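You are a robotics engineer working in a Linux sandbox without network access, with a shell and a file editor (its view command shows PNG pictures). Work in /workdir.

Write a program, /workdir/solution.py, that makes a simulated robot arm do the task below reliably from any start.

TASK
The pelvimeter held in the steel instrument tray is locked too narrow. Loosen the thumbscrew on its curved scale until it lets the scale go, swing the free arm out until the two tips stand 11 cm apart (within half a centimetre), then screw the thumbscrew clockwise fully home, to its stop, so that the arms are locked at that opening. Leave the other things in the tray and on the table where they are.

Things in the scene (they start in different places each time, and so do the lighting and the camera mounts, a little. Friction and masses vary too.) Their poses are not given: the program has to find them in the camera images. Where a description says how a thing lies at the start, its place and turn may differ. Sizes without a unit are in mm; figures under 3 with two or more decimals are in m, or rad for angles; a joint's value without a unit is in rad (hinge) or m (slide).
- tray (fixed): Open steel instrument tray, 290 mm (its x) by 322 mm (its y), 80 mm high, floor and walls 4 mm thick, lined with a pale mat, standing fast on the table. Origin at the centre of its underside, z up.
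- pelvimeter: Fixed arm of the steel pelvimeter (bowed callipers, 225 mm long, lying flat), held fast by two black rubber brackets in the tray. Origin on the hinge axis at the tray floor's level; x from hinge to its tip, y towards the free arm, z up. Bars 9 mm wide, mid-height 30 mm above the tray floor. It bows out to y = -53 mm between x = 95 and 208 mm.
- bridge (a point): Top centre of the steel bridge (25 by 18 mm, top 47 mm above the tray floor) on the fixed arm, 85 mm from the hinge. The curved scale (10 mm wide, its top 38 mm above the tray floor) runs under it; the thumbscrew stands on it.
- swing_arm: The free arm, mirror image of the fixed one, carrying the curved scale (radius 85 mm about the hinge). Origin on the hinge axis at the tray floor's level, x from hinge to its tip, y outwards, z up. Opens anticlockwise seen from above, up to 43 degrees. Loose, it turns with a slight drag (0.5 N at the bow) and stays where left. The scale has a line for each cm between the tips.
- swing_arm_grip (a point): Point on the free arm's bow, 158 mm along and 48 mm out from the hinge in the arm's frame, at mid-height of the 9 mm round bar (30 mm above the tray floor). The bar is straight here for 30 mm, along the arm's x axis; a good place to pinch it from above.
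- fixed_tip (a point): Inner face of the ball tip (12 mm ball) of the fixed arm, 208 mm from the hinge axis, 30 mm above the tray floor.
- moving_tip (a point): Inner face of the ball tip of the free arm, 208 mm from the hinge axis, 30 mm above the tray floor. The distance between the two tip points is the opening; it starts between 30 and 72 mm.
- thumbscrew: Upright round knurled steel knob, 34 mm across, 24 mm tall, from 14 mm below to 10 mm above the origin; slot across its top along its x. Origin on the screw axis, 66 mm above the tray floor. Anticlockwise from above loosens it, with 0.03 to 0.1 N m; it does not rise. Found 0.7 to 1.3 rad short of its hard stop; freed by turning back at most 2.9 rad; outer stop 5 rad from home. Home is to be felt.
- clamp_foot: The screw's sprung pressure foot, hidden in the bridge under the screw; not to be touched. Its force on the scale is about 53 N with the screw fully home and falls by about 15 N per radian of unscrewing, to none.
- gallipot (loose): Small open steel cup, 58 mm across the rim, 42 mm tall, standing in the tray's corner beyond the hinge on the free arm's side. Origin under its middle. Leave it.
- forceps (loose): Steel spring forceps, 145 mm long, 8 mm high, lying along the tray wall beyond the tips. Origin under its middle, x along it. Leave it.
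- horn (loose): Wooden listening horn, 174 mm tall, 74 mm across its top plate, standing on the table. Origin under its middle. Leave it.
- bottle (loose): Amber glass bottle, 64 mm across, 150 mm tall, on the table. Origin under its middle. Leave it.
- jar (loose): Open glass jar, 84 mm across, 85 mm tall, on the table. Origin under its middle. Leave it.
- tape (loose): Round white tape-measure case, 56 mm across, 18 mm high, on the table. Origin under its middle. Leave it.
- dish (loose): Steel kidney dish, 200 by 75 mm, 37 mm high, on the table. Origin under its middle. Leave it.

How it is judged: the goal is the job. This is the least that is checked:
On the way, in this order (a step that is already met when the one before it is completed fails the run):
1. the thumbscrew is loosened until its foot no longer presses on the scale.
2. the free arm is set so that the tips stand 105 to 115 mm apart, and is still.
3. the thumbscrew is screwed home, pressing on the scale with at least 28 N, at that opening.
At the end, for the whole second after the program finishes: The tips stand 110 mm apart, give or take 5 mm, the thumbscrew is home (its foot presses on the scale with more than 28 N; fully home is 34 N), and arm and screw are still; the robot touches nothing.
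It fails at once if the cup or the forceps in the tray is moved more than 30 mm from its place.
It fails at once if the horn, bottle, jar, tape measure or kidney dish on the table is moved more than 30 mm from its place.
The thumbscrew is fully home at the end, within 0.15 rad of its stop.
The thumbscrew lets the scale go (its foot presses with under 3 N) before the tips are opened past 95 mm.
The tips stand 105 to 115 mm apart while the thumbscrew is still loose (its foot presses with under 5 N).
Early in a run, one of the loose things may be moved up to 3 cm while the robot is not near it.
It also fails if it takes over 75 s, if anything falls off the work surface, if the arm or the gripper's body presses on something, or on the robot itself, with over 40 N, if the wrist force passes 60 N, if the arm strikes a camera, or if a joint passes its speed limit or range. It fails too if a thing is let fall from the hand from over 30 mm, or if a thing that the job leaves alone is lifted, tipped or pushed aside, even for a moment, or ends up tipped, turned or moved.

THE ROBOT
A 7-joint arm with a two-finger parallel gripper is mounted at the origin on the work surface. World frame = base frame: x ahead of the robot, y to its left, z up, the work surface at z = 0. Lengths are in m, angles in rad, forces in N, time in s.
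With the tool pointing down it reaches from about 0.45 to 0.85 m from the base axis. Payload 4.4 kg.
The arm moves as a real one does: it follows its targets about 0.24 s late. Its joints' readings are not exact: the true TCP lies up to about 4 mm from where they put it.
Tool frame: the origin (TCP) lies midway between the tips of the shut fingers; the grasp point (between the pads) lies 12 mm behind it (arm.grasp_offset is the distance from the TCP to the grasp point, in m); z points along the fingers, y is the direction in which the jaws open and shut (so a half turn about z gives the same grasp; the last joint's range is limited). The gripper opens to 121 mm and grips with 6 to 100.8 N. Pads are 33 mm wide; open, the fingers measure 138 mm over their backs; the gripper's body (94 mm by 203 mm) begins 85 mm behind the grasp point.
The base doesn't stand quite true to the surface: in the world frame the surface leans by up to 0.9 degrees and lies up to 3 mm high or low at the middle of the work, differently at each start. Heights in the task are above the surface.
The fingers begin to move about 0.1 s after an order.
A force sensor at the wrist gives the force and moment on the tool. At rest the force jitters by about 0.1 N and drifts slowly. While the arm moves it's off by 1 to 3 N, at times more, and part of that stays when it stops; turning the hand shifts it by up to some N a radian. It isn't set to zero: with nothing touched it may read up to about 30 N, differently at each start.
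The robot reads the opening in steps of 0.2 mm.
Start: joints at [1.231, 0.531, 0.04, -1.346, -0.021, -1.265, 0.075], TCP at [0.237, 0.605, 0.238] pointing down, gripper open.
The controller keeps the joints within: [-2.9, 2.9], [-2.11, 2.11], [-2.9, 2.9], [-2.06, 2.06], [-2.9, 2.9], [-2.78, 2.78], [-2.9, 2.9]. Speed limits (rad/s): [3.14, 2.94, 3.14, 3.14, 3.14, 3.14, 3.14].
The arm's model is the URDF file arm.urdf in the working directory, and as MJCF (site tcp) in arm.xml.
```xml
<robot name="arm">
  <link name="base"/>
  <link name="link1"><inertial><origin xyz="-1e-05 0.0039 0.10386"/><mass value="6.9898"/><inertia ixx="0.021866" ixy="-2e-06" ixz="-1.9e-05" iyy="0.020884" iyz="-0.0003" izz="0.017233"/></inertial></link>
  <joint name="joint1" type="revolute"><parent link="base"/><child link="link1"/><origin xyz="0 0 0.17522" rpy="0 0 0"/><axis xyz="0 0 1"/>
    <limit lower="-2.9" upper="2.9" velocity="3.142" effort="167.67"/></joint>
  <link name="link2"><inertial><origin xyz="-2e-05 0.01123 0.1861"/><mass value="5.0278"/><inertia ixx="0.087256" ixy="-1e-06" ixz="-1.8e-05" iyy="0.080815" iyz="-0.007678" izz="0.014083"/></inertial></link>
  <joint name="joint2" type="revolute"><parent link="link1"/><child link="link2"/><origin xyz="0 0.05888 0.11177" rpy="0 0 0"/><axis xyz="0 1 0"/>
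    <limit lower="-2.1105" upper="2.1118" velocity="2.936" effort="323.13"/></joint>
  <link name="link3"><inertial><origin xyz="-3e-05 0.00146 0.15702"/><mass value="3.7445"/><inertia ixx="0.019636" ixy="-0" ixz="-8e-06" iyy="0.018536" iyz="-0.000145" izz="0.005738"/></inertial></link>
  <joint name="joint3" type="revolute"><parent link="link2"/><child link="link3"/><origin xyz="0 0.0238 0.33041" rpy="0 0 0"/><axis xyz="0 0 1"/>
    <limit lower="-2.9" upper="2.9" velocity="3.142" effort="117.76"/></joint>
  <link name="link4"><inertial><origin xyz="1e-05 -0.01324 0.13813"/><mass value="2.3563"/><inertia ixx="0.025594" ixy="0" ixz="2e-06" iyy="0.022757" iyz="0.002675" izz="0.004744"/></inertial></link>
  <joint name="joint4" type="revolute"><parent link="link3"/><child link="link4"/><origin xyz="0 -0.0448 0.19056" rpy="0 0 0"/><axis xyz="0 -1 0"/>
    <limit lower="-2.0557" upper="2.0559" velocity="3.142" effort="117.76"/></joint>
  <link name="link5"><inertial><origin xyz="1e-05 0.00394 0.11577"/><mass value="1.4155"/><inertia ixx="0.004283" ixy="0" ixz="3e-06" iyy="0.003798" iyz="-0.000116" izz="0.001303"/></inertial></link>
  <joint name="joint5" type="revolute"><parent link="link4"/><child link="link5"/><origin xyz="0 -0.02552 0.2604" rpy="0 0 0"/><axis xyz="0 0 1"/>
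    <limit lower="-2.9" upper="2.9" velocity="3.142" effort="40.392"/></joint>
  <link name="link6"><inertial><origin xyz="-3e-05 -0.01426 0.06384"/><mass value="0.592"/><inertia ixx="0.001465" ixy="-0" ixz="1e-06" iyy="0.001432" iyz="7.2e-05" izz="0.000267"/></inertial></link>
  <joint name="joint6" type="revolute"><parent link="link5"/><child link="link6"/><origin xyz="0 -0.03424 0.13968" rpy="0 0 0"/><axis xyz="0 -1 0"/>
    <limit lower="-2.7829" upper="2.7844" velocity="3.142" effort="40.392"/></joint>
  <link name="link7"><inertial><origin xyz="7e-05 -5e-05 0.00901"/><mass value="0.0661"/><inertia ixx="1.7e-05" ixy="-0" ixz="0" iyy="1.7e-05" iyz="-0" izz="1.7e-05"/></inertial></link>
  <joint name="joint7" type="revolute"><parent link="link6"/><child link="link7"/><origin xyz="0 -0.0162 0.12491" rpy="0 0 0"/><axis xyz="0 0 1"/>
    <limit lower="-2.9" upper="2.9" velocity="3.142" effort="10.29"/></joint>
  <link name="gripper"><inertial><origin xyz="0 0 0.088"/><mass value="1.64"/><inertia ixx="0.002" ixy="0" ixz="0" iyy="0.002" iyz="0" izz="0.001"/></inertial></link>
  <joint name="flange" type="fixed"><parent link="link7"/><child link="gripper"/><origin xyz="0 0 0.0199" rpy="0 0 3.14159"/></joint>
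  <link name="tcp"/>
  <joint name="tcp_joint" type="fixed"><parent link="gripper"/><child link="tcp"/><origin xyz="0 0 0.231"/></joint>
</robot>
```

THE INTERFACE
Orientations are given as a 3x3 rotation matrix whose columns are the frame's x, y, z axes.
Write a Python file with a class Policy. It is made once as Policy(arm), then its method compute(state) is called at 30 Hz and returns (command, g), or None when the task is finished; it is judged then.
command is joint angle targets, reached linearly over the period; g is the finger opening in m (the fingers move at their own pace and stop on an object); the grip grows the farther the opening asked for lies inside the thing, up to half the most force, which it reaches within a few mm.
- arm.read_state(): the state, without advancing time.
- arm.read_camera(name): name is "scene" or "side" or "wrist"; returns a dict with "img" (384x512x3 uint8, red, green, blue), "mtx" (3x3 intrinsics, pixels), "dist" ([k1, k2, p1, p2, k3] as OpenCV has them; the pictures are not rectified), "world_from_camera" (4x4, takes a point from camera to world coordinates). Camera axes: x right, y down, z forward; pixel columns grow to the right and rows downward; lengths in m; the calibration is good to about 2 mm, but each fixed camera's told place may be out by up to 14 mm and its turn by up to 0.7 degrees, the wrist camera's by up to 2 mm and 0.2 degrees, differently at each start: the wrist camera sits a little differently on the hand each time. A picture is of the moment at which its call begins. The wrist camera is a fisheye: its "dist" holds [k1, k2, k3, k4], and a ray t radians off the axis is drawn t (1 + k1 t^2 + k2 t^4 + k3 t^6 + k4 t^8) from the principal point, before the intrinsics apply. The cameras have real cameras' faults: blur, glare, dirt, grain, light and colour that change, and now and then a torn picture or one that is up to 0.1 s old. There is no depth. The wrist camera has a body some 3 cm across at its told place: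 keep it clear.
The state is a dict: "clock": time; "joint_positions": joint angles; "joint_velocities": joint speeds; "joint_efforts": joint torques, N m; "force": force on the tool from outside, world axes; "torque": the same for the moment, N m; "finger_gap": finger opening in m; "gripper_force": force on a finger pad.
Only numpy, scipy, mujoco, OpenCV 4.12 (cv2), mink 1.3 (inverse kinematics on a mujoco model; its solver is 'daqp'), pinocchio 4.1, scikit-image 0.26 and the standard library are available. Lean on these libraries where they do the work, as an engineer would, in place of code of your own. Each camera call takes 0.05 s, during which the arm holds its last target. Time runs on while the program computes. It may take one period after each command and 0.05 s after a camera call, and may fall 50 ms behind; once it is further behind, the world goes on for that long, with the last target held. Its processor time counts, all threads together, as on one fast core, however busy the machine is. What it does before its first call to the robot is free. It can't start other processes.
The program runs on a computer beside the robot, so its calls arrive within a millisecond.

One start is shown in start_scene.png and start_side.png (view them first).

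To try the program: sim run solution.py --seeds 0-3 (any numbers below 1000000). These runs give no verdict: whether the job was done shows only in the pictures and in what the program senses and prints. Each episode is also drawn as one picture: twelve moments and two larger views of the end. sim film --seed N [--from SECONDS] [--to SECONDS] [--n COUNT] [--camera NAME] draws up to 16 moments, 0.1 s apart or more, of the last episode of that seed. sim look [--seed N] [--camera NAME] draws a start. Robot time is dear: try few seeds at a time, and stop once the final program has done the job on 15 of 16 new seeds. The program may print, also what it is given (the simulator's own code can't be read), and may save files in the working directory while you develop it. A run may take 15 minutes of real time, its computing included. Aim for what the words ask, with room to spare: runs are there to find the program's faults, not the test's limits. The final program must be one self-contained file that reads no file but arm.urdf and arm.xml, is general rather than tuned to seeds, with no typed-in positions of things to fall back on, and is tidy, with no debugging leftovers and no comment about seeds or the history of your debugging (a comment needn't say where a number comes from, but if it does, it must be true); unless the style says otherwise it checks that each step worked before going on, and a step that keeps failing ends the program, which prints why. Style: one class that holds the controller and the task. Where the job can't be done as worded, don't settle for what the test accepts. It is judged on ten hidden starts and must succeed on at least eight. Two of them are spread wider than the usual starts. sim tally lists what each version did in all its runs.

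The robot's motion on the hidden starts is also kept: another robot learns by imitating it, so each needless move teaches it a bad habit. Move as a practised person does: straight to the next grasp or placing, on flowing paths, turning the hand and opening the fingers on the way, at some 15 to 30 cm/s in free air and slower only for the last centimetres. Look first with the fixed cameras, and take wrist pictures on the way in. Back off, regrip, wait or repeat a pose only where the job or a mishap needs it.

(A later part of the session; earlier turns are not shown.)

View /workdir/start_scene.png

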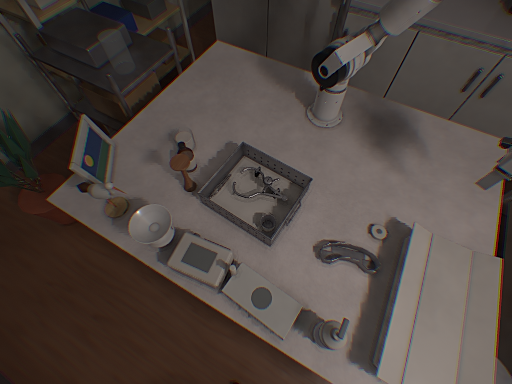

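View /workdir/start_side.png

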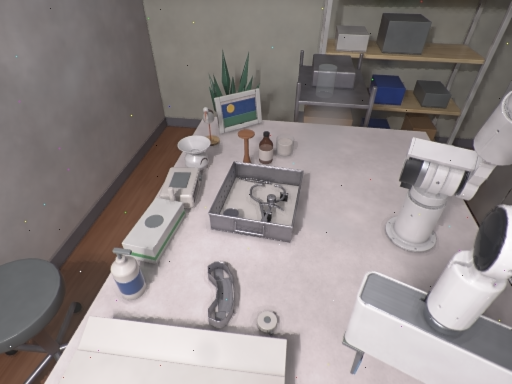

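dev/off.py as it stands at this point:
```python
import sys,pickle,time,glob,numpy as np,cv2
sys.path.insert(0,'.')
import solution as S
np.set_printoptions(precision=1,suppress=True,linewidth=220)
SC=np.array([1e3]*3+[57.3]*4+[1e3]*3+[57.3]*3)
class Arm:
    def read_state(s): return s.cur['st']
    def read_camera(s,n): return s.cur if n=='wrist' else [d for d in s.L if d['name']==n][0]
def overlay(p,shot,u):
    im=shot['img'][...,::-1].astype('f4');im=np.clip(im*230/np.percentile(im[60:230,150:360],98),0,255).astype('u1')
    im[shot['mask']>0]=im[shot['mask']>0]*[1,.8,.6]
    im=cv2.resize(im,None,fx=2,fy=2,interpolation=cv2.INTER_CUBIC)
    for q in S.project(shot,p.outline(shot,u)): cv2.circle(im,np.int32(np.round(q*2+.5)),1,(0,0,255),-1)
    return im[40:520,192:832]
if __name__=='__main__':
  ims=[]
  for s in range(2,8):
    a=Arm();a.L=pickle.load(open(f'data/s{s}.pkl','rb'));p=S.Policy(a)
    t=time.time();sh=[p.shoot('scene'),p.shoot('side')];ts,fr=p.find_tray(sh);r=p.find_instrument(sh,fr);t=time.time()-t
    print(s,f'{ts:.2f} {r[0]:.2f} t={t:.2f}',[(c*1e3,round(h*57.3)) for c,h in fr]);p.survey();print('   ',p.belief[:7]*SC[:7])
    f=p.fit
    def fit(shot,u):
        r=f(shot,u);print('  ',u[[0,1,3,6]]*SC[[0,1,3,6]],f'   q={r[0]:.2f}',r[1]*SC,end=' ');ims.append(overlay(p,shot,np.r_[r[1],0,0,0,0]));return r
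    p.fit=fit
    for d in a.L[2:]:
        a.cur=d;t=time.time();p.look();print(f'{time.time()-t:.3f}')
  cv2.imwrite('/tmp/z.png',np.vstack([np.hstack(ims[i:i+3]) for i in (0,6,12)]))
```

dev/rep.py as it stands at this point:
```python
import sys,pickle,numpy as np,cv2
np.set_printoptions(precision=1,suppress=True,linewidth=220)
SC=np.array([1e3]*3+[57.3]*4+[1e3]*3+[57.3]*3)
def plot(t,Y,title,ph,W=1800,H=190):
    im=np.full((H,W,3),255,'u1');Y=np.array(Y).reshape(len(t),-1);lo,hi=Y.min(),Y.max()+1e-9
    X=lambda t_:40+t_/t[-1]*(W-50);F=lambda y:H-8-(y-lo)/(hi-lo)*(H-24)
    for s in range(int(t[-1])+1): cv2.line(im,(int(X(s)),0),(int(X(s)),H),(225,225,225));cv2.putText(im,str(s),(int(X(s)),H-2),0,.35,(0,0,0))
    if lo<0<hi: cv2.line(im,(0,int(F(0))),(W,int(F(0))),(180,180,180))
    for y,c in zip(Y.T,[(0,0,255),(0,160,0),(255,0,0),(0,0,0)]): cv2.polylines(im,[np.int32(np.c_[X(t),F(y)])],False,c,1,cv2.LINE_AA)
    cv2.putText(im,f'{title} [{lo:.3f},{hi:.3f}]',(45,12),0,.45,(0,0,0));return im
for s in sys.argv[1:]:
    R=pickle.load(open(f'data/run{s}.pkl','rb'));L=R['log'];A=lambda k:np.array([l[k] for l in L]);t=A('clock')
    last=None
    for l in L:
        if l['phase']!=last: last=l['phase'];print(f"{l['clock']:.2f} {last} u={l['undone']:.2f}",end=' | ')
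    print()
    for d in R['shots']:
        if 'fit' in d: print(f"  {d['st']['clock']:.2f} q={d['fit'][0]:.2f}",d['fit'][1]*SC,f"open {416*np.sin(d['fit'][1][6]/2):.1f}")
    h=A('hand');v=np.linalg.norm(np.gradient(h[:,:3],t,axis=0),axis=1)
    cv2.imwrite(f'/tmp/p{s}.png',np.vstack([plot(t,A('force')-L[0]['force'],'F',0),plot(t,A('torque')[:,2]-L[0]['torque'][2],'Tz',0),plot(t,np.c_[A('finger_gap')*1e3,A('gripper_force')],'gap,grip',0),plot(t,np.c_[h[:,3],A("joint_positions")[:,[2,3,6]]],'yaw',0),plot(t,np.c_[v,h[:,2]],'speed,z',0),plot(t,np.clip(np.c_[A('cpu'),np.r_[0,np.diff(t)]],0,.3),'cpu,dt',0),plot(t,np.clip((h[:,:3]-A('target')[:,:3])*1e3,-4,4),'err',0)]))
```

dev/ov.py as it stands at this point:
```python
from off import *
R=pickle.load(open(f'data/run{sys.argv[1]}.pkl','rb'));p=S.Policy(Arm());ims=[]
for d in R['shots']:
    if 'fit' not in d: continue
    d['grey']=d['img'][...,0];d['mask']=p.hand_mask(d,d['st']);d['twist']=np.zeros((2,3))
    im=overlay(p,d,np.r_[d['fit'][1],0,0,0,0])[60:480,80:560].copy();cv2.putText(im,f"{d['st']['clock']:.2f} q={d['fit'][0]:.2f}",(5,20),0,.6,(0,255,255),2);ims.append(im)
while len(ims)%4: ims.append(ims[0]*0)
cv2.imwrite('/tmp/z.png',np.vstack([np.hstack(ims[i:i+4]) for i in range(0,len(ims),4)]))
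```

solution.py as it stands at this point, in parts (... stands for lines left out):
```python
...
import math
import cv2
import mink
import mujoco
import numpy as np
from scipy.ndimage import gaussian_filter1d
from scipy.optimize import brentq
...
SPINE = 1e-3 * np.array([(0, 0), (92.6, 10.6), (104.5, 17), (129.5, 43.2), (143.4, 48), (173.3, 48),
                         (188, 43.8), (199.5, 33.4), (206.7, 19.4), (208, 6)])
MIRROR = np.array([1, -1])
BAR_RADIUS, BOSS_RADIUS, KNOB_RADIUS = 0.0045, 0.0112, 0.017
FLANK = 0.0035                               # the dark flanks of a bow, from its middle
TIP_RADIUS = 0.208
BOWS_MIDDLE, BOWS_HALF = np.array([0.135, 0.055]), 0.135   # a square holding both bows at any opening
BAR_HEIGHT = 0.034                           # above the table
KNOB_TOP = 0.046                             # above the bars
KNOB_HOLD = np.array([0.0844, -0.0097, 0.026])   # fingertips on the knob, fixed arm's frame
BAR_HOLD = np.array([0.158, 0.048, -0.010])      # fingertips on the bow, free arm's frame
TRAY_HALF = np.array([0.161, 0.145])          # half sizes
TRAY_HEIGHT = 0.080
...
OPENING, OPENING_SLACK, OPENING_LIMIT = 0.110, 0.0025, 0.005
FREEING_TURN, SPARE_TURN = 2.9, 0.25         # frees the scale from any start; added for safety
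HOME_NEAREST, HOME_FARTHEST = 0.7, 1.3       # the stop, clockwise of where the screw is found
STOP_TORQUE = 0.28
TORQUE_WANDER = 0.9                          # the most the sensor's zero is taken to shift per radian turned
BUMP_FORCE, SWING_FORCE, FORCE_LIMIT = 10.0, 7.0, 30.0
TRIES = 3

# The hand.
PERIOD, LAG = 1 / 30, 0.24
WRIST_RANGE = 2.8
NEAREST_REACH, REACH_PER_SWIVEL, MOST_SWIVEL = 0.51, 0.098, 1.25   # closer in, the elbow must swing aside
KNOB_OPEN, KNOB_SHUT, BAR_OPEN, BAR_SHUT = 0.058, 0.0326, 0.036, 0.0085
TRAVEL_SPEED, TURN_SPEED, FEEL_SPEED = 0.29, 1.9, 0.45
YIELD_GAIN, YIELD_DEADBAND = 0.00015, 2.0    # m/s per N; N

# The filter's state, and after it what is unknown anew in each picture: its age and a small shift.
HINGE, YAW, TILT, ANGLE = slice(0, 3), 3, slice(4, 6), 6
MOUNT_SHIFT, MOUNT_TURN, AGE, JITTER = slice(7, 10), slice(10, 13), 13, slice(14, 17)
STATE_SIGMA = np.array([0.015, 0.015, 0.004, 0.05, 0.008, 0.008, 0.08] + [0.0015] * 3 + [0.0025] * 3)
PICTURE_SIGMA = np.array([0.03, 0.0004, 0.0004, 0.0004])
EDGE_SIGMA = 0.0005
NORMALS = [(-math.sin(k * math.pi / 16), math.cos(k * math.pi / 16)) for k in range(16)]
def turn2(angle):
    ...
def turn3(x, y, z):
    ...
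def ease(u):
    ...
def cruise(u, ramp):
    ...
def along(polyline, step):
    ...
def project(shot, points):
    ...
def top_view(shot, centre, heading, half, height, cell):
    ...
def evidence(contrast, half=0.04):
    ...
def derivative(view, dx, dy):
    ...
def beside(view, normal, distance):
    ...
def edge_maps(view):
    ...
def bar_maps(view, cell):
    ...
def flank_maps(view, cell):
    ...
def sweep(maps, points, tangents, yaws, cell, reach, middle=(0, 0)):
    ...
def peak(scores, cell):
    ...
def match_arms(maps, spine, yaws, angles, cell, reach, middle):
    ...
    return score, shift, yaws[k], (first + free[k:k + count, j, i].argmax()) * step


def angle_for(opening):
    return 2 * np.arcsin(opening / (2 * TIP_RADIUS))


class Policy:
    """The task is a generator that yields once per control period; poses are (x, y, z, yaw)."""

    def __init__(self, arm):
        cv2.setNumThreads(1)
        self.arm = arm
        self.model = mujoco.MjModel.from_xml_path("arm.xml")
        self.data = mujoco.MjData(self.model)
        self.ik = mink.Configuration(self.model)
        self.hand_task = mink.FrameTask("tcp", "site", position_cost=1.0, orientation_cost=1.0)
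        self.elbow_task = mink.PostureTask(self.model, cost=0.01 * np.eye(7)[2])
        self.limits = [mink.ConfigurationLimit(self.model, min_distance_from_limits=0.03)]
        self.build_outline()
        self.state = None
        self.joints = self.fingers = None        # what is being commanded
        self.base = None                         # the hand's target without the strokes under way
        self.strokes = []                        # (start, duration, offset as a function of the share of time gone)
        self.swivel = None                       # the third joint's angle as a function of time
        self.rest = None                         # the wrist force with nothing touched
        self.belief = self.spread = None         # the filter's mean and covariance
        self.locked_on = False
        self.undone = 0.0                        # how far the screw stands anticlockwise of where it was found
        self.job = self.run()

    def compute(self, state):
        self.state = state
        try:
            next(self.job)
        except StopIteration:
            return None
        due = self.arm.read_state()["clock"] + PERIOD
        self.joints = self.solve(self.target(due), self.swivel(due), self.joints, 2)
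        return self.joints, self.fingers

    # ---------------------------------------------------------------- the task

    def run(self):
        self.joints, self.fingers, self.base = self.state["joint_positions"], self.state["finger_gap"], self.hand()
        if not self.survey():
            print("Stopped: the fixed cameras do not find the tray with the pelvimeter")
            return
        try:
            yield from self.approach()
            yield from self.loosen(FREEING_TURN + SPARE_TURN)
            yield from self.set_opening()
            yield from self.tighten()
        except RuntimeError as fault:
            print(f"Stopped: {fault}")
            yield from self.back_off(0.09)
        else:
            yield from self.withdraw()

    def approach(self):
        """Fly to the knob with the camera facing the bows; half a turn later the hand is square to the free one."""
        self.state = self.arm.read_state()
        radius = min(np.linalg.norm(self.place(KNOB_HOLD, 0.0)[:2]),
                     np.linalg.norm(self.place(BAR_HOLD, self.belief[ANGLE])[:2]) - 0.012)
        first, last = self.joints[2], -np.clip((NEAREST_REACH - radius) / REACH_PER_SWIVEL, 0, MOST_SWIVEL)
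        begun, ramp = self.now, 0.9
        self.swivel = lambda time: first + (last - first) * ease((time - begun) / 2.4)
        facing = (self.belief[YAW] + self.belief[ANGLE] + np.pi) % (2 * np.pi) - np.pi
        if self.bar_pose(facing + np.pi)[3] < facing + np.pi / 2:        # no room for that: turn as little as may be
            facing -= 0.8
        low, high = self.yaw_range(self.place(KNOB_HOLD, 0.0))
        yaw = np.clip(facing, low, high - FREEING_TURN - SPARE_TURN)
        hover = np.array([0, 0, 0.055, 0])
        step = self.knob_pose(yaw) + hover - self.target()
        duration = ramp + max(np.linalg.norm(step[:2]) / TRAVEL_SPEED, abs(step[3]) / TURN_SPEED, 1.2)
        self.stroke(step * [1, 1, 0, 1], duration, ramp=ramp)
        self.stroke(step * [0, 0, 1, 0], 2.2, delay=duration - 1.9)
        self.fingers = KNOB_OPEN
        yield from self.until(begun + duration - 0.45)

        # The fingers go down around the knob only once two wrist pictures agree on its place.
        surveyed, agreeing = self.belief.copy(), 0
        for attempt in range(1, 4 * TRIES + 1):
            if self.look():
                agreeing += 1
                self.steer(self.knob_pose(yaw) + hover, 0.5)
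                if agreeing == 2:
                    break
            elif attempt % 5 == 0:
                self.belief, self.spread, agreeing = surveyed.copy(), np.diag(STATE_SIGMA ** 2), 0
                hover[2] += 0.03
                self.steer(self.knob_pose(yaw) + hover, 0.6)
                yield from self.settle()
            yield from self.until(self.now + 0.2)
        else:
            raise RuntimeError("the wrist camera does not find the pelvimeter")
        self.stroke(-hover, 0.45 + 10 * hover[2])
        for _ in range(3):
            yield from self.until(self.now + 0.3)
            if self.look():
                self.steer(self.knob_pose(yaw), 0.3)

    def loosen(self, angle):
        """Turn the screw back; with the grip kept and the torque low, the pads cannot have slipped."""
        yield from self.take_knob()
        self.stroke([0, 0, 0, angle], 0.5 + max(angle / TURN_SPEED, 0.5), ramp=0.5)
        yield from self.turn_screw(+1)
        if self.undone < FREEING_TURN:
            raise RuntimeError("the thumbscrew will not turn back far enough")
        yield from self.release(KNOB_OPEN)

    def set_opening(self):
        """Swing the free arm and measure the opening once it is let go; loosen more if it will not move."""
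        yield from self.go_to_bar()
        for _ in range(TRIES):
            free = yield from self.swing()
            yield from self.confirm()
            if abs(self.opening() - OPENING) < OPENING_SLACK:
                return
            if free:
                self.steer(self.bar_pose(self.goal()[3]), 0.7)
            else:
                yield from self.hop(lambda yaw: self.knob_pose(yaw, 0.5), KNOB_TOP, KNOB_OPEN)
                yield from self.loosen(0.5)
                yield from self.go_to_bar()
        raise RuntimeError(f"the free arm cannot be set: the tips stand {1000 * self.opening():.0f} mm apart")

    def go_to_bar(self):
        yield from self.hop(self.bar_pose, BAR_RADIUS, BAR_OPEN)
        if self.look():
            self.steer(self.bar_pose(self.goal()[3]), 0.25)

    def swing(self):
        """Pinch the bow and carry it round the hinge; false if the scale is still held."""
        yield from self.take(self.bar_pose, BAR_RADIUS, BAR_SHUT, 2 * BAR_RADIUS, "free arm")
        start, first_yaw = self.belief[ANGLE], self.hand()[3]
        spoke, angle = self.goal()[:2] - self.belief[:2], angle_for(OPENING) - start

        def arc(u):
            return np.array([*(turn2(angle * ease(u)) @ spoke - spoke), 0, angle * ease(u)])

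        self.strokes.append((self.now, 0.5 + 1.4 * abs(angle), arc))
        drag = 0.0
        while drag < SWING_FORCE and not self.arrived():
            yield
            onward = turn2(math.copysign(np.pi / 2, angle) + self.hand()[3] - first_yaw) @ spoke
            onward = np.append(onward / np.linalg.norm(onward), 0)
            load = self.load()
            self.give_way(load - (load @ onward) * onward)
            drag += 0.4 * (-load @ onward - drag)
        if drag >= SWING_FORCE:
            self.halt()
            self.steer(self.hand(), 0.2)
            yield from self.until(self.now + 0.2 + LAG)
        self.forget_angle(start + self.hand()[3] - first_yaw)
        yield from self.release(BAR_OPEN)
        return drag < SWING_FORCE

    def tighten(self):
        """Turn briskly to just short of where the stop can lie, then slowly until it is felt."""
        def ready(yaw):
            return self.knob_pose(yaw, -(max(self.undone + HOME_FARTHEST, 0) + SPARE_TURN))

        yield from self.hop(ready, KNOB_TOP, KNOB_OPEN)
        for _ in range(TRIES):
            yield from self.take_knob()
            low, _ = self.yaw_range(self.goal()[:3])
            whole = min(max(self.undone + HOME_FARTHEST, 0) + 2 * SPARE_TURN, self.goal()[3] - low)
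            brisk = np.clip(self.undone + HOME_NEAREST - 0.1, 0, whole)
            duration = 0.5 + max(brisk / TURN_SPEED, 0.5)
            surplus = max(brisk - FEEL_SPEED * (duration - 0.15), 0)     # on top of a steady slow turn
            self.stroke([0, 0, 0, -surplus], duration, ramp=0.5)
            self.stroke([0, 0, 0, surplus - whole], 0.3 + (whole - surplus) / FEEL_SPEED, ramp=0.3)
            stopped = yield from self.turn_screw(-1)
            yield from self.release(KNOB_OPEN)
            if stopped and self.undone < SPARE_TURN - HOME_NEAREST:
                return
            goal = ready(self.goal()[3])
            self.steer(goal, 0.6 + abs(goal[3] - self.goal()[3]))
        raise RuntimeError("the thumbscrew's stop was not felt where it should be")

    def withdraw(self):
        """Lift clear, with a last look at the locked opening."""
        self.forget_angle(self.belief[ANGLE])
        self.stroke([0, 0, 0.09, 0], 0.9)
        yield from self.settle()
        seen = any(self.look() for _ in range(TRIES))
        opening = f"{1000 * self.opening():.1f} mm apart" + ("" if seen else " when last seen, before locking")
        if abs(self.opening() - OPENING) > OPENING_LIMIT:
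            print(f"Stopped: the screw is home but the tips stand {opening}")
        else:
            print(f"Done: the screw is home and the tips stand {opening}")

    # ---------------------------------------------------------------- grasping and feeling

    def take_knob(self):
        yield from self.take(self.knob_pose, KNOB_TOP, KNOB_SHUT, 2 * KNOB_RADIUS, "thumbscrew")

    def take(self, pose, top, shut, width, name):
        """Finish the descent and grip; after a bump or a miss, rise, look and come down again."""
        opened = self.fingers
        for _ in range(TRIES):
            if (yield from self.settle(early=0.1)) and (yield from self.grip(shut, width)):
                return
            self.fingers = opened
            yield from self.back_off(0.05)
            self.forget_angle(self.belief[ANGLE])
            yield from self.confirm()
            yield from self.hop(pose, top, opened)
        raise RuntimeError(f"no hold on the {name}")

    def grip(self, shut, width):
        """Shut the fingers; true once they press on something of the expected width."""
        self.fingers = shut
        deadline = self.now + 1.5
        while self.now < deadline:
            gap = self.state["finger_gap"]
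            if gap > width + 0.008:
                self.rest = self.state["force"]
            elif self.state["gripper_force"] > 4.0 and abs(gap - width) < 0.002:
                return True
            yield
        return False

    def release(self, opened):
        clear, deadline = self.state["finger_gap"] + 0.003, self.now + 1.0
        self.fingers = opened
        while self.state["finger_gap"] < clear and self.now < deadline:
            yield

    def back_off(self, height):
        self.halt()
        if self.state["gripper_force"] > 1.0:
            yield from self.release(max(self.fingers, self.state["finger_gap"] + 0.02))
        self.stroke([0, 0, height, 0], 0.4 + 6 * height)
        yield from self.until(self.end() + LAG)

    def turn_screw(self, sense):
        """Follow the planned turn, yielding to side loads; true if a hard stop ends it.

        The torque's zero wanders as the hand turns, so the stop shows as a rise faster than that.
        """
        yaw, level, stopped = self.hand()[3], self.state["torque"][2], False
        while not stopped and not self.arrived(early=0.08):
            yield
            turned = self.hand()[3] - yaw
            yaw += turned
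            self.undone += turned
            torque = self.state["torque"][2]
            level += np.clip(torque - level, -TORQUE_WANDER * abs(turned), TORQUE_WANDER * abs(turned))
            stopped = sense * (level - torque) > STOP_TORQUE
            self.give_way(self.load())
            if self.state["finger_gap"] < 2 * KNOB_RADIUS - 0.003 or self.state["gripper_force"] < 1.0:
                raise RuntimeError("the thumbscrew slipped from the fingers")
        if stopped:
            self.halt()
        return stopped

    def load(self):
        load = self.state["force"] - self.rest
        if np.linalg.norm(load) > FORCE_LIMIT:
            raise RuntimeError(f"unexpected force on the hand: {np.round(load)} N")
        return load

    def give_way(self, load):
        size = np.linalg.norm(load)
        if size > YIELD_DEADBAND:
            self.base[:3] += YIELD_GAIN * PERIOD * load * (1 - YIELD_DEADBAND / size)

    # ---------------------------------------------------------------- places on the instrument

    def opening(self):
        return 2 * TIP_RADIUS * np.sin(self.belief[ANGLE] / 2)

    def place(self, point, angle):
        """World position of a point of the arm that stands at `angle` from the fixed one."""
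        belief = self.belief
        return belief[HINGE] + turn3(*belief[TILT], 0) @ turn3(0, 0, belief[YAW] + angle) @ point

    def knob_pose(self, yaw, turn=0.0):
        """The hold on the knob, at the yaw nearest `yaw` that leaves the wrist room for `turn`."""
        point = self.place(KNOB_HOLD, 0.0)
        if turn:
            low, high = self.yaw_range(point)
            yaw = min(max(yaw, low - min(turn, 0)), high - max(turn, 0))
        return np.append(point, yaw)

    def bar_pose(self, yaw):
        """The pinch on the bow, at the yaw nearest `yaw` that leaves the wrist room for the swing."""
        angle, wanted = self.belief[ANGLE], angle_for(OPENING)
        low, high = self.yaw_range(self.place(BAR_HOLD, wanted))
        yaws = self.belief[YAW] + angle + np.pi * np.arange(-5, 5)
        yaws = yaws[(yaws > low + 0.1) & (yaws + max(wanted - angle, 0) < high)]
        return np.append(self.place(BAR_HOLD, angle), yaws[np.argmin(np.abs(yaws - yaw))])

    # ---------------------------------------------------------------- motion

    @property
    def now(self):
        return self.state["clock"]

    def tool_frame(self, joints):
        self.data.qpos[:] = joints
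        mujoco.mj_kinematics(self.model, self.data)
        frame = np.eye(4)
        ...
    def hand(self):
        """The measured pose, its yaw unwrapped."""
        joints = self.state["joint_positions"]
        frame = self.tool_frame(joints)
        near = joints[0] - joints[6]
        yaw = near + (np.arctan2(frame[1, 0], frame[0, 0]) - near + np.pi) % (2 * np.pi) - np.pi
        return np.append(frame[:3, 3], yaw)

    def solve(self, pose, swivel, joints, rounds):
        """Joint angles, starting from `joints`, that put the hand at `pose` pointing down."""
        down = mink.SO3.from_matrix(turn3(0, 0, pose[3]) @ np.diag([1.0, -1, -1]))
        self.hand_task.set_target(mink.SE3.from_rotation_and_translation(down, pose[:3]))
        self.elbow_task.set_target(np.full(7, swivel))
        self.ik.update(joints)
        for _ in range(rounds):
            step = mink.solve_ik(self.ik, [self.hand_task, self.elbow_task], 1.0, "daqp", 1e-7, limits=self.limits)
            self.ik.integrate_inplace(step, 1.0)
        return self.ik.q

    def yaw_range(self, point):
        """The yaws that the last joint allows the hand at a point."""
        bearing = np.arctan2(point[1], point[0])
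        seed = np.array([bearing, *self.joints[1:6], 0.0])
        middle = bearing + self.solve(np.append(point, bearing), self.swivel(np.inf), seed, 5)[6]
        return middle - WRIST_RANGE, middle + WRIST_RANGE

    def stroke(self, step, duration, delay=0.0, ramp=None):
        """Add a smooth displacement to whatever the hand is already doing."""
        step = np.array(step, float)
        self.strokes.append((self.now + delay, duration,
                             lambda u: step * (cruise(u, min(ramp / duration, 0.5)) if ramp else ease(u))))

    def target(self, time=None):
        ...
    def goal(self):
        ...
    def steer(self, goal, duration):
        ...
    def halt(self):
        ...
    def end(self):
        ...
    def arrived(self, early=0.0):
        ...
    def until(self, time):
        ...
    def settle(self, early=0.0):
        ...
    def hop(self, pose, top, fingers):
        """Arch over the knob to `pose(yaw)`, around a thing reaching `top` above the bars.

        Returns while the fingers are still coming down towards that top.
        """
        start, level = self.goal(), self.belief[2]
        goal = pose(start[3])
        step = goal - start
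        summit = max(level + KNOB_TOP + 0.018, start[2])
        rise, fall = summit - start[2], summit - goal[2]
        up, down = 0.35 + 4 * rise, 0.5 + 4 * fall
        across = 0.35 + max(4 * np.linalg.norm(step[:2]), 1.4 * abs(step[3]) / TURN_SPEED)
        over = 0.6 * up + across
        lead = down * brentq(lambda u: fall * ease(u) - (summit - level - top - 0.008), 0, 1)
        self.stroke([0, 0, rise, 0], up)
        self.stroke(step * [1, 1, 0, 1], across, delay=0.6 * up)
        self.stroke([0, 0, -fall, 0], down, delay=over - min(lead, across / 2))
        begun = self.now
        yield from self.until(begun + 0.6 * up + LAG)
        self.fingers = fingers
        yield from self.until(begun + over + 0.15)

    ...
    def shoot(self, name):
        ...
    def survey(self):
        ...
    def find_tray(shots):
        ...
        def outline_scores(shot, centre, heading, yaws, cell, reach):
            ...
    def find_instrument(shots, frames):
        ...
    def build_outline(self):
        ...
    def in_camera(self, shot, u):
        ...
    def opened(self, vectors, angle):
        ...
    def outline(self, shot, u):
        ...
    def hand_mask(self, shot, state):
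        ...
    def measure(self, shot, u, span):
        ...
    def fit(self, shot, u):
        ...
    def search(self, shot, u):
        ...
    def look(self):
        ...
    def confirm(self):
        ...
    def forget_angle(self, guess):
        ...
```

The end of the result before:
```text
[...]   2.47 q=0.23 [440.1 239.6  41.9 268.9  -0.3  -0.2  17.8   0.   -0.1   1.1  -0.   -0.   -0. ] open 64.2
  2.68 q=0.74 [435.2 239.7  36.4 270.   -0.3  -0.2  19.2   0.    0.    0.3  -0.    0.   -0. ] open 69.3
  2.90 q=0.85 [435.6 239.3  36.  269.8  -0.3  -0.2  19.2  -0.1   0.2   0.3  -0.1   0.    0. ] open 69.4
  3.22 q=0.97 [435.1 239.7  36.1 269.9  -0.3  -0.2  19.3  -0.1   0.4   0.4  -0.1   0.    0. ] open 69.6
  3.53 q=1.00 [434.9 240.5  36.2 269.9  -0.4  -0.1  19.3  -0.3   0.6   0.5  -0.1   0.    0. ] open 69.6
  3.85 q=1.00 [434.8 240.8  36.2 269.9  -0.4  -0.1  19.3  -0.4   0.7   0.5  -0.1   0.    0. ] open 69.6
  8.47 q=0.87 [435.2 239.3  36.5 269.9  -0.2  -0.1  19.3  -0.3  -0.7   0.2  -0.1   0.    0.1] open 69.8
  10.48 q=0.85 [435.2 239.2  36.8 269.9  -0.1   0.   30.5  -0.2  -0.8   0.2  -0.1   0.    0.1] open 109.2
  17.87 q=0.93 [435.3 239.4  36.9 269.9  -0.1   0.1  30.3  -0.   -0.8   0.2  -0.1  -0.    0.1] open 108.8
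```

```bash
cd /workdir; cat > dev/tips.py <<'E'
from off import *
ims=[]
for s in sys.argv[1:]:
    R=pickle.load(open(f'data/run{s}.pkl','rb'));d=[d for d in R['shots'] if 'fit' in d and d['fit'][0]>.6][-1];b=d['fit'][1]
    d['grey']=cv2.cvtColor(d['img'],cv2.COLOR_RGB2GRAY).astype('f4');T=d['world_from_camera'].copy()
    T[:3,3]+=T[:3,:3]@b[7:10];T[:3,:3]=T[:3,:3]@S.turn3(*b[10:13]);d['world_from_camera']=T
    h=b[3]+b[6]/2;v=S.top_view(d,b[:2]+S.turn2(h)@(.208*np.cos(b[6]/2),0),h+np.pi/2,.08,b[2],.0002);n=v.shape[0]//2
    v=v[n-60:n+90,n-400:n+400];v=cv2.cvtColor(np.clip(v*230/np.percentile(v,95),0,255).astype('u1'),cv2.COLOR_GRAY2BGR)
    for x,c in((52.5,(0,0,255)),(55,(0,255,0)),(57.5,(0,0,255))):
        for k in(-1,1): cv2.line(v,(int(400+k*x*5),0),(int(400+k*x*5),38),c);cv2.line(v,(int(400+k*x*5),82),(int(400+k*x*5),110),c)
    ims.append(cv2.putText(v,f"{s} t={d['st']['clock']:.1f} {416*np.sin(b[6]/2):.1f}",(300,20),0,.6,(255,0,0),2))
if len(ims)%2: ims.append(ims[0]*0)
cv2.imwrite('/tmp/z.png',np.vstack([np.hstack(ims[i:i+2]) for i in range(0,len(ims),2)]))
E
python dev/tips.py 5 123 116 2 119 100
```

View /tmp/z.png

View /workdir/pics/film_35_116.png

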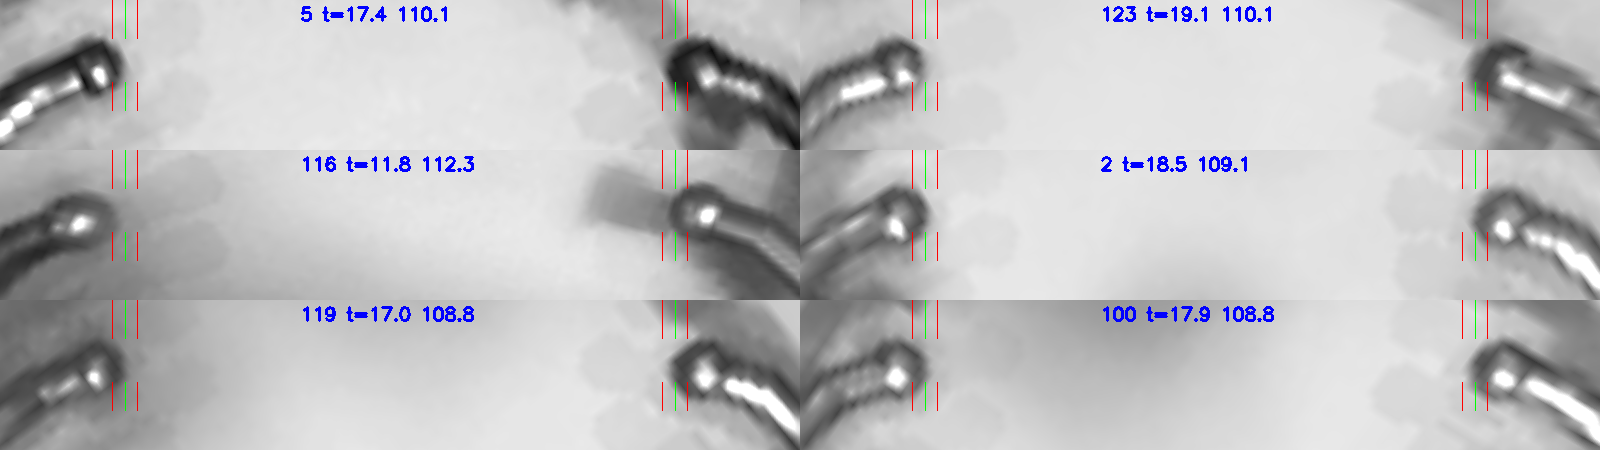

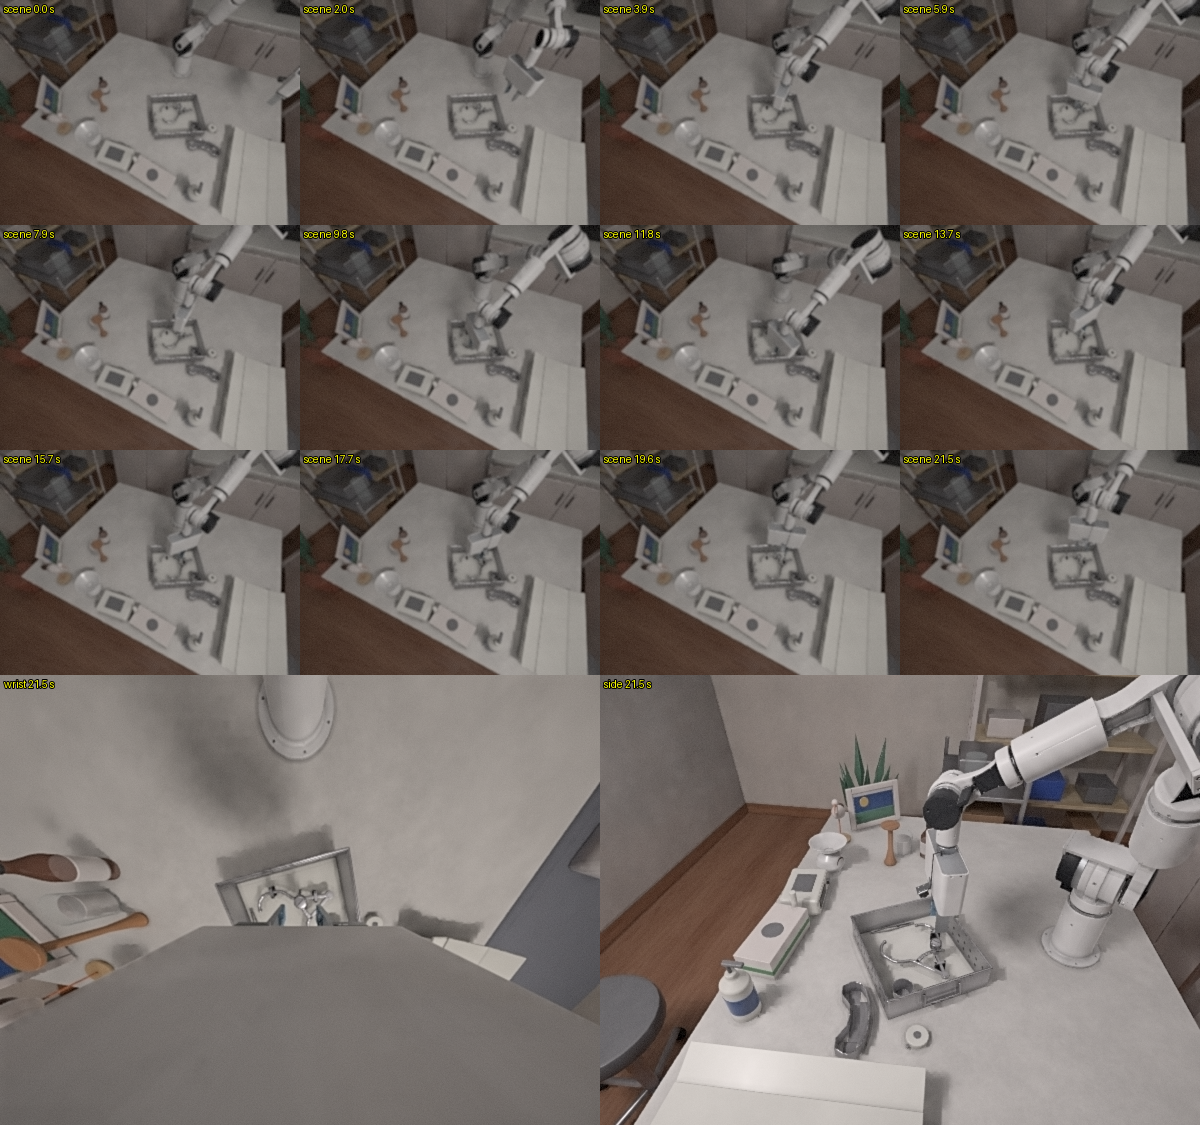

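```bash
cd /workdir; python - <<'E'
s=open('solution.py').read()
def rep(a,b,n=1):
    global s
    assert s.count(a)>=1,a
    s=s.replace(a,b)
def cut(a,b,new):
    global s
    i=s.index(a);j=s.index(b,i);s=s[:i]+new+s[j:]
rep("# The hand.\n","# The hand. A pose is (x, y, z, yaw, swivel); the swivel is the third joint, which swings the elbow aside.\nUP, SPIN = np.eye(5)[2:4]\n")
rep("NEAREST_REACH, REACH_PER_SWIVEL, MOST_SWIVEL = 0.51, 0.098, 1.25   # closer in, the elbow must swing aside\n","")
rep("; poses are (x, y, z, yaw).",".")
rep("        self.swivel = None                       # the third joint's angle as a function of time\n","        self.swivel = 0.0                        # the swivel with which both holds are in reach\n")
rep("self.solve(self.target(due), self.swivel(due), self.joints, 2)","self.solve(self.target(due), self.joints, 2)")
rep("class Policy:",'''def swivel_for(point):
    """The swivel that keeps the elbow off its limit; none is needed beyond about half a metre."""
    nearest = 0.532 - 0.35 * point[2]
    return -np.clip((nearest - np.hypot(point[0], point[1])) / 0.098, 0, 1.25)


class Policy:''')
cut("        radius = min(np.linalg","        self.fingers = KNOB_OPEN\n",'''        self.swivel = min(swivel_for(self.place(KNOB_HOLD, 0.0)), swivel_for(self.place(BAR_HOLD, self.belief[ANGLE])))
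        facing = (self.belief[YAW] + self.belief[ANGLE] + np.pi) % (2 * np.pi) - np.pi
        yaw = self.knob_pose(facing, FREEING_TURN + SPARE_TURN)[3]
        begun, ramp, hover = self.now, 0.9, 0.055 * UP
        step = self.knob_pose(yaw) + hover - self.target()
        duration = ramp + max(np.linalg.norm(step[:2]) / TRAVEL_SPEED, abs(step[3]) / TURN_SPEED, 1.2)
        self.stroke(step * (1 - UP), duration, ramp=ramp)
        self.stroke(step * UP, 2.2, delay=duration - 1.8)
''')
rep("self.until(begun + duration - 0.45)","self.until(begun + duration - 0.35)")
rep("            yield from self.until(self.now + 0.2)\n        else:","            yield from self.until(self.now + 0.14)\n        else:")
rep("for attempt in range(1, 4 * TRIES + 1):","for attempt in range(1, 6 * TRIES):")
rep("attempt % 5 == 0","attempt % 6 == 0")
rep("self.stroke([0, 0, 0, angle], ","self.stroke(angle * SPIN, ")
rep("0, angle * ease(u)])","0, angle * ease(u), 0])")
rep("[0, 0, 0, -surplus]","-surplus * SPIN");rep("[0, 0, 0, surplus - whole]","(surplus - whole) * SPIN")
rep("[0, 0, 0.09, 0]","0.09 * UP");rep("[0, 0, height, 0]","height * UP");rep("[0, 0, rise, 0]","rise * UP");rep("[0, 0, -fall, 0]","-fall * UP")
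rep("step * [1, 1, 0, 1]","step * (1 - UP)");rep("        step = np.array(step, float)\n","")
rep("low, _ = self.yaw_range(self.goal()[:3])","low, _ = self.yaw_range(self.goal()[:3], self.swivel)")
cut("    def knob_pose(","    # ---------------------------------------------------------------- motion",'''    def knob_pose(self, yaw, turn=0.0):
        """The hold on the knob, at the yaw nearest `yaw` that leaves the wrist room for `turn`."""
        point = self.place(KNOB_HOLD, 0.0)
        if turn:
            low, high = self.yaw_range(point, self.swivel)
            yaw = min(max(yaw, low - min(turn, 0)), high - max(turn, 0))
        return np.array([*point, yaw, self.swivel])

    def bar_pose(self, yaw):
        """The pinch on the bow nearest `yaw`, the elbow coming back if the wrist needs room for the swing."""
        angle, wanted = self.belief[ANGLE], angle_for(OPENING)
        point, square = self.place(BAR_HOLD, angle), self.belief[YAW] + angle
        options = sorted(square + np.pi * np.arange(-5, 5), key=lambda option: abs(option - yaw))
        for option in options:
            for swivel in np.unique(np.linspace(self.swivel, max(swivel_for(point), self.swivel), 6)):
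                low, high = self.yaw_range(self.place(BAR_HOLD, wanted), swivel)
                if low + 0.1 < option < high - max(wanted - angle, 0):
                    return np.array([*point, option, swivel])
        raise RuntimeError("the free arm is out of reach")

''')
rep("return np.append(frame[:3, 3], yaw)","return np.array([*frame[:3, 3], yaw, joints[2]])")
rep("def solve(self, pose, swivel, joints, rounds)","def solve(self, pose, joints, rounds)");rep("np.full(7, swivel)","np.full(7, pose[4])")
rep("def yaw_range(self, point):","def yaw_range(self, point, swivel):")
rep("self.solve(np.append(point, bearing), self.swivel(np.inf), seed, 5)","self.solve(np.array([*point, bearing, swivel]), seed, 5)")
rep("1.4 * abs(step[3]) / TURN_SPEED)","1.4 * abs(step[3]) / TURN_SPEED, 2 * abs(step[4]))")
rep("            self.steer(self.bar_pose(self.goal()[3]), 0.25)","            self.steer(np.append(self.bar_pose(self.goal()[3])[:4], self.goal()[4]), 0.25)")
open('solution.py','w').write(s)
E
cat > dev/plan.py <<'E'
from off import *
np.set_printoptions(precision=2)
q0=np.array([1.231,.531,.04,-1.346,-.021,-1.265,.075]);p=S.Policy(Arm());bad=0;n=0
for x in (.43,.47,.52,.58,.66):
  for y in (-.2,0,.2):
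    row=[]
    for a in (-145,-130,-90,-70,-55,-40):
        a_=np.radians(a);p.belief=np.zeros(13);p.belief[:2]=(x,y)+S.turn2(a_)@(-.105,-.04);p.belief[2:4]=.036,a_;p.belief[6]=.2;p.joints=q0
        p.swivel=min(S.swivel_for(p.place(S.KNOB_HOLD,0)),S.swivel_for(p.place(S.BAR_HOLD,.2)))
        k=p.knob_pose(a_+.2,3.15);q=p.solve(k,p.solve(np.r_[k[:3],0,k[4]],np.r_[0,q0[1:]],20),20);p.joints=q;e=np.linalg.norm(p.tool_frame(q)[:3,3]-k[:3])
        lo,hi=p.yaw_range(k[:3],k[4]);p.joints=q0;lo0,_=p.yaw_range(k[:3],k[4]);p.joints=q
        b=p.bar_pose(k[3]+3.15);row.append(f"[f{k[3]-a_-.2:+.1f} sw{k[4]:.1f}/{b[4]:.1f} t{b[3]-k[3]-3.15:+.1f} j4{q[3]:.2f}{'!' if e>1e-3 or abs(lo-lo0)>.03 else ' '}]")
    print(x,y,*row,sep='\t')
E
python dev/plan.py
```

```text
0.43	-0.2	[f+0.0 sw-0.7/-0.7 t-0.0 j4-1.95 ]	[f+0.0 sw-0.8/-0.8 t-0.0 j42.03!]	[f-0.0 sw-0.9/-0.9 t-0.0 j4-2.03!]	[f-0.1 sw-0.9/-0.9 t+0.1 j4-2.03!]	[f-0.7 sw-0.8/-0.8 t+0.7 j4-2.03!]	[f-0.9 sw-0.7/-0.7 t+0.8 j4-2.03!]
0.43	0	[f+0.0 sw-1.0/-1.0 t-3.1 j4-2.03!]	[f-0.4 sw-1.0/-1.0 t+0.4 j4-2.03!]	[f-0.0 sw-1.2/-1.2 t-0.0 j4-2.03!]	[f+1.0 sw-1.2/-1.2 t-1.0 j4-2.01!]	[f+0.7 sw-1.2/-1.2 t-0.7 j4-2.03!]	[f+0.5 sw-1.2/-1.2 t-3.6 j4-2.03!]
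0.43	0.2	[f+0.0 sw-0.8/-0.8 t-0.0 j4-1.97!]	[f+0.0 sw-0.7/-0.7 t-3.1 j4-2.03!]	[f-0.0 sw-0.7/-0.7 t-0.0 j4-1.99!]	[f-0.0 sw-0.8/-0.8 t-0.0 j4-2.03!]	[f-0.0 sw-0.9/-0.9 t-0.0 j4-2.03!]	[f+0.0 sw-0.9/-0.9 t-3.1 j4-2.03!]
0.47	-0.2	[f+0.0 sw-0.3/-0.3 t-0.0 j4-1.94 ]	[f+0.0 sw-0.4/-0.4 t-0.0 j4-1.94 ]	[f-0.0 sw-0.5/-0.4 t-0.0 j4-1.94 ]	[f-0.1 sw-0.5/-0.1 t+0.1 j4-1.94 ]	[f-0.3 sw-0.4/-0.4 t-2.8 j4-1.94 ]	[f-0.5 sw-0.3/-0.3 t-2.6 j4-1.94 ]
0.47	0	[f+0.0 sw-0.6/-0.6 t-0.0 j4-1.92 ]	[f+0.0 sw-0.6/-0.6 t-0.0 j4-1.95 ]	[f-0.0 sw-0.9/-0.9 t-0.0 j4-1.96!]	[f-0.0 sw-1.0/-0.4 t-0.0 j4-1.96!]	[f-0.1 sw-0.9/-0.2 t+0.1 j4-1.96!]	[f-0.2 sw-0.9/-0.0 t+0.2 j4-1.96!]
0.47	0.2	[f+0.0 sw-0.4/-0.4 t-0.0 j4-1.80 ]	[f+0.0 sw-0.3/-0.3 t-0.0 j4-1.87 ]	[f-0.0 sw-0.4/-0.4 t-0.0 j4-1.94 ]	[f-0.0 sw-0.5/-0.5 t-0.0 j4-1.94 ]	[f-0.0 sw-0.5/-0.5 t-0.0 j4-1.94 ]	[f+0.0 sw-0.5/-0.3 t-0.0 j4-1.94 ]
0.52	-0.2	[f+0.0 sw-0.0/0.0 t-0.0 j4-1.89 ]	[f+0.0 sw-0.0/0.0 t-0.0 j4-1.92 ]	[f-0.0 sw-0.1/-0.1 t-0.0 j4-1.94 ]	[f-0.0 sw-0.0/-0.0 t-0.0 j4-1.94 ]	[f-0.0 sw-0.0/0.0 t-3.1 j4-1.93 ]	[f-0.2 sw-0.0/0.0 t-2.9 j4-1.90 ]
0.52	0	[f+0.0 sw-0.1/-0.1 t-0.0 j4-1.91 ]	[f+0.0 sw-0.1/-0.1 t-0.0 j4-1.94 ]	[f-0.0 sw-0.4/-0.4 t-0.0 j4-1.94 ]	[f-0.0 sw-0.4/-0.4 t-0.0 j4-1.94 ]	[f-0.0 sw-0.4/-0.3 t-0.0 j4-1.94 ]	[f-0.1 sw-0.4/-0.4 t-3.0 j4-1.94 ]
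0.52	0.2	[f+0.1 sw-0.0/0.0 t-0.1 j4-1.78 ]	[f+0.0 sw-0.0/0.0 t-0.0 j4-1.82 ]	[f-0.0 sw-0.0/0.0 t-0.0 j4-1.91 ]	[f-0.0 sw-0.0/-0.0 t-0.0 j4-1.94 ]	[f-0.0 sw-0.1/-0.1 t-0.0 j4-1.94 ]	[f+0.0 sw-0.1/-0.1 t-0.0 j4-1.94 ]
0.58	-0.2	[f+0.0 sw-0.0/0.0 t-0.0 j4-1.73 ]	[f+0.0 sw-0.0/0.0 t-0.0 j4-1.76 ]	[f-0.0 sw-0.0/0.0 t-0.0 j4-1.81 ]	[f-0.0 sw-0.0/0.0 t-0.0 j4-1.80 ]	[f-0.0 sw-0.0/0.0 t-3.1 j4-1.78 ]	[f-0.2 sw-0.0/0.0 t-3.0 j4-1.75 ]
0.58	0	[f+0.0 sw-0.0/0.0 t-0.0 j4-1.77 ]	[f+0.0 sw-0.0/0.0 t-0.0 j4-1.81 ]	[f-0.0 sw-0.0/0.0 t-0.0 j4-1.88 ]	[f-0.0 sw-0.0/0.0 t-0.0 j4-1.90 ]	[f-0.0 sw-0.0/0.0 t-0.0 j4-1.89 ]	[f+0.0 sw-0.0/0.0 t-3.1 j4-1.88 ]
0.58	0.2	[f+0.0 sw-0.0/0.0 t-0.0 j4-1.63 ]	[f+0.0 sw-0.0/0.0 t-0.0 j4-1.67 ]	[f-0.0 sw-0.0/0.0 t-0.0 j4-1.76 ]	[f-0.0 sw-0.0/0.0 t-0.0 j4-1.79 ]	[f-0.0 sw-0.0/0.0 t-0.0 j4-1.80 ]	[f+0.0 sw-0.0/0.0 t-0.0 j4-1.80 ]
0.66	-0.2	[f+0.0 sw-0.0/0.0 t-0.0 j4-1.49 ]	[f+0.0 sw-0.0/0.0 t-0.0 j4-1.53 ]	[f-0.0 sw-0.0/0.0 t-0.0 j4-1.58 ]	[f-0.0 sw-0.0/0.0 t-0.0 j4-1.58 ]	[f-0.0 sw-0.0/0.0 t-3.1 j4-1.56 ]	[f-0.1 sw-0.0/0.0 t-3.0 j4-1.53 ]
0.66	0	[f+0.0 sw-0.0/0.0 t-0.0 j4-1.54 ]	[f+0.0 sw-0.0/0.0 t-0.0 j4-1.58 ]	[f-0.0 sw-0.0/0.0 t-0.0 j4-1.66 ]	[f-0.0 sw-0.0/0.0 t-0.0 j4-1.67 ]	[f-0.0 sw-0.0/0.0 t-0.0 j4-1.67 ]	[f+0.0 sw-0.0/0.0 t-3.1 j4-1.65 ]
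0.66	0.2	[f+0.0 sw-0.0/0.0 t-0.0 j4-1.39 ]	[f+0.0 sw-0.0/0.0 t-0.0 j4-1.44 ]	[f-0.0 sw-0.0/0.0 t-0.0 j4-1.54 ]	[f-0.0 sw-0.0/0.0 t-0.0 j4-1.57 ]	[f-0.0 sw-0.0/0.0 t-0.0 j4-1.58 ]	[f+0.0 sw-0.0/0.0 t-0.0 j4-1.58 ]
```

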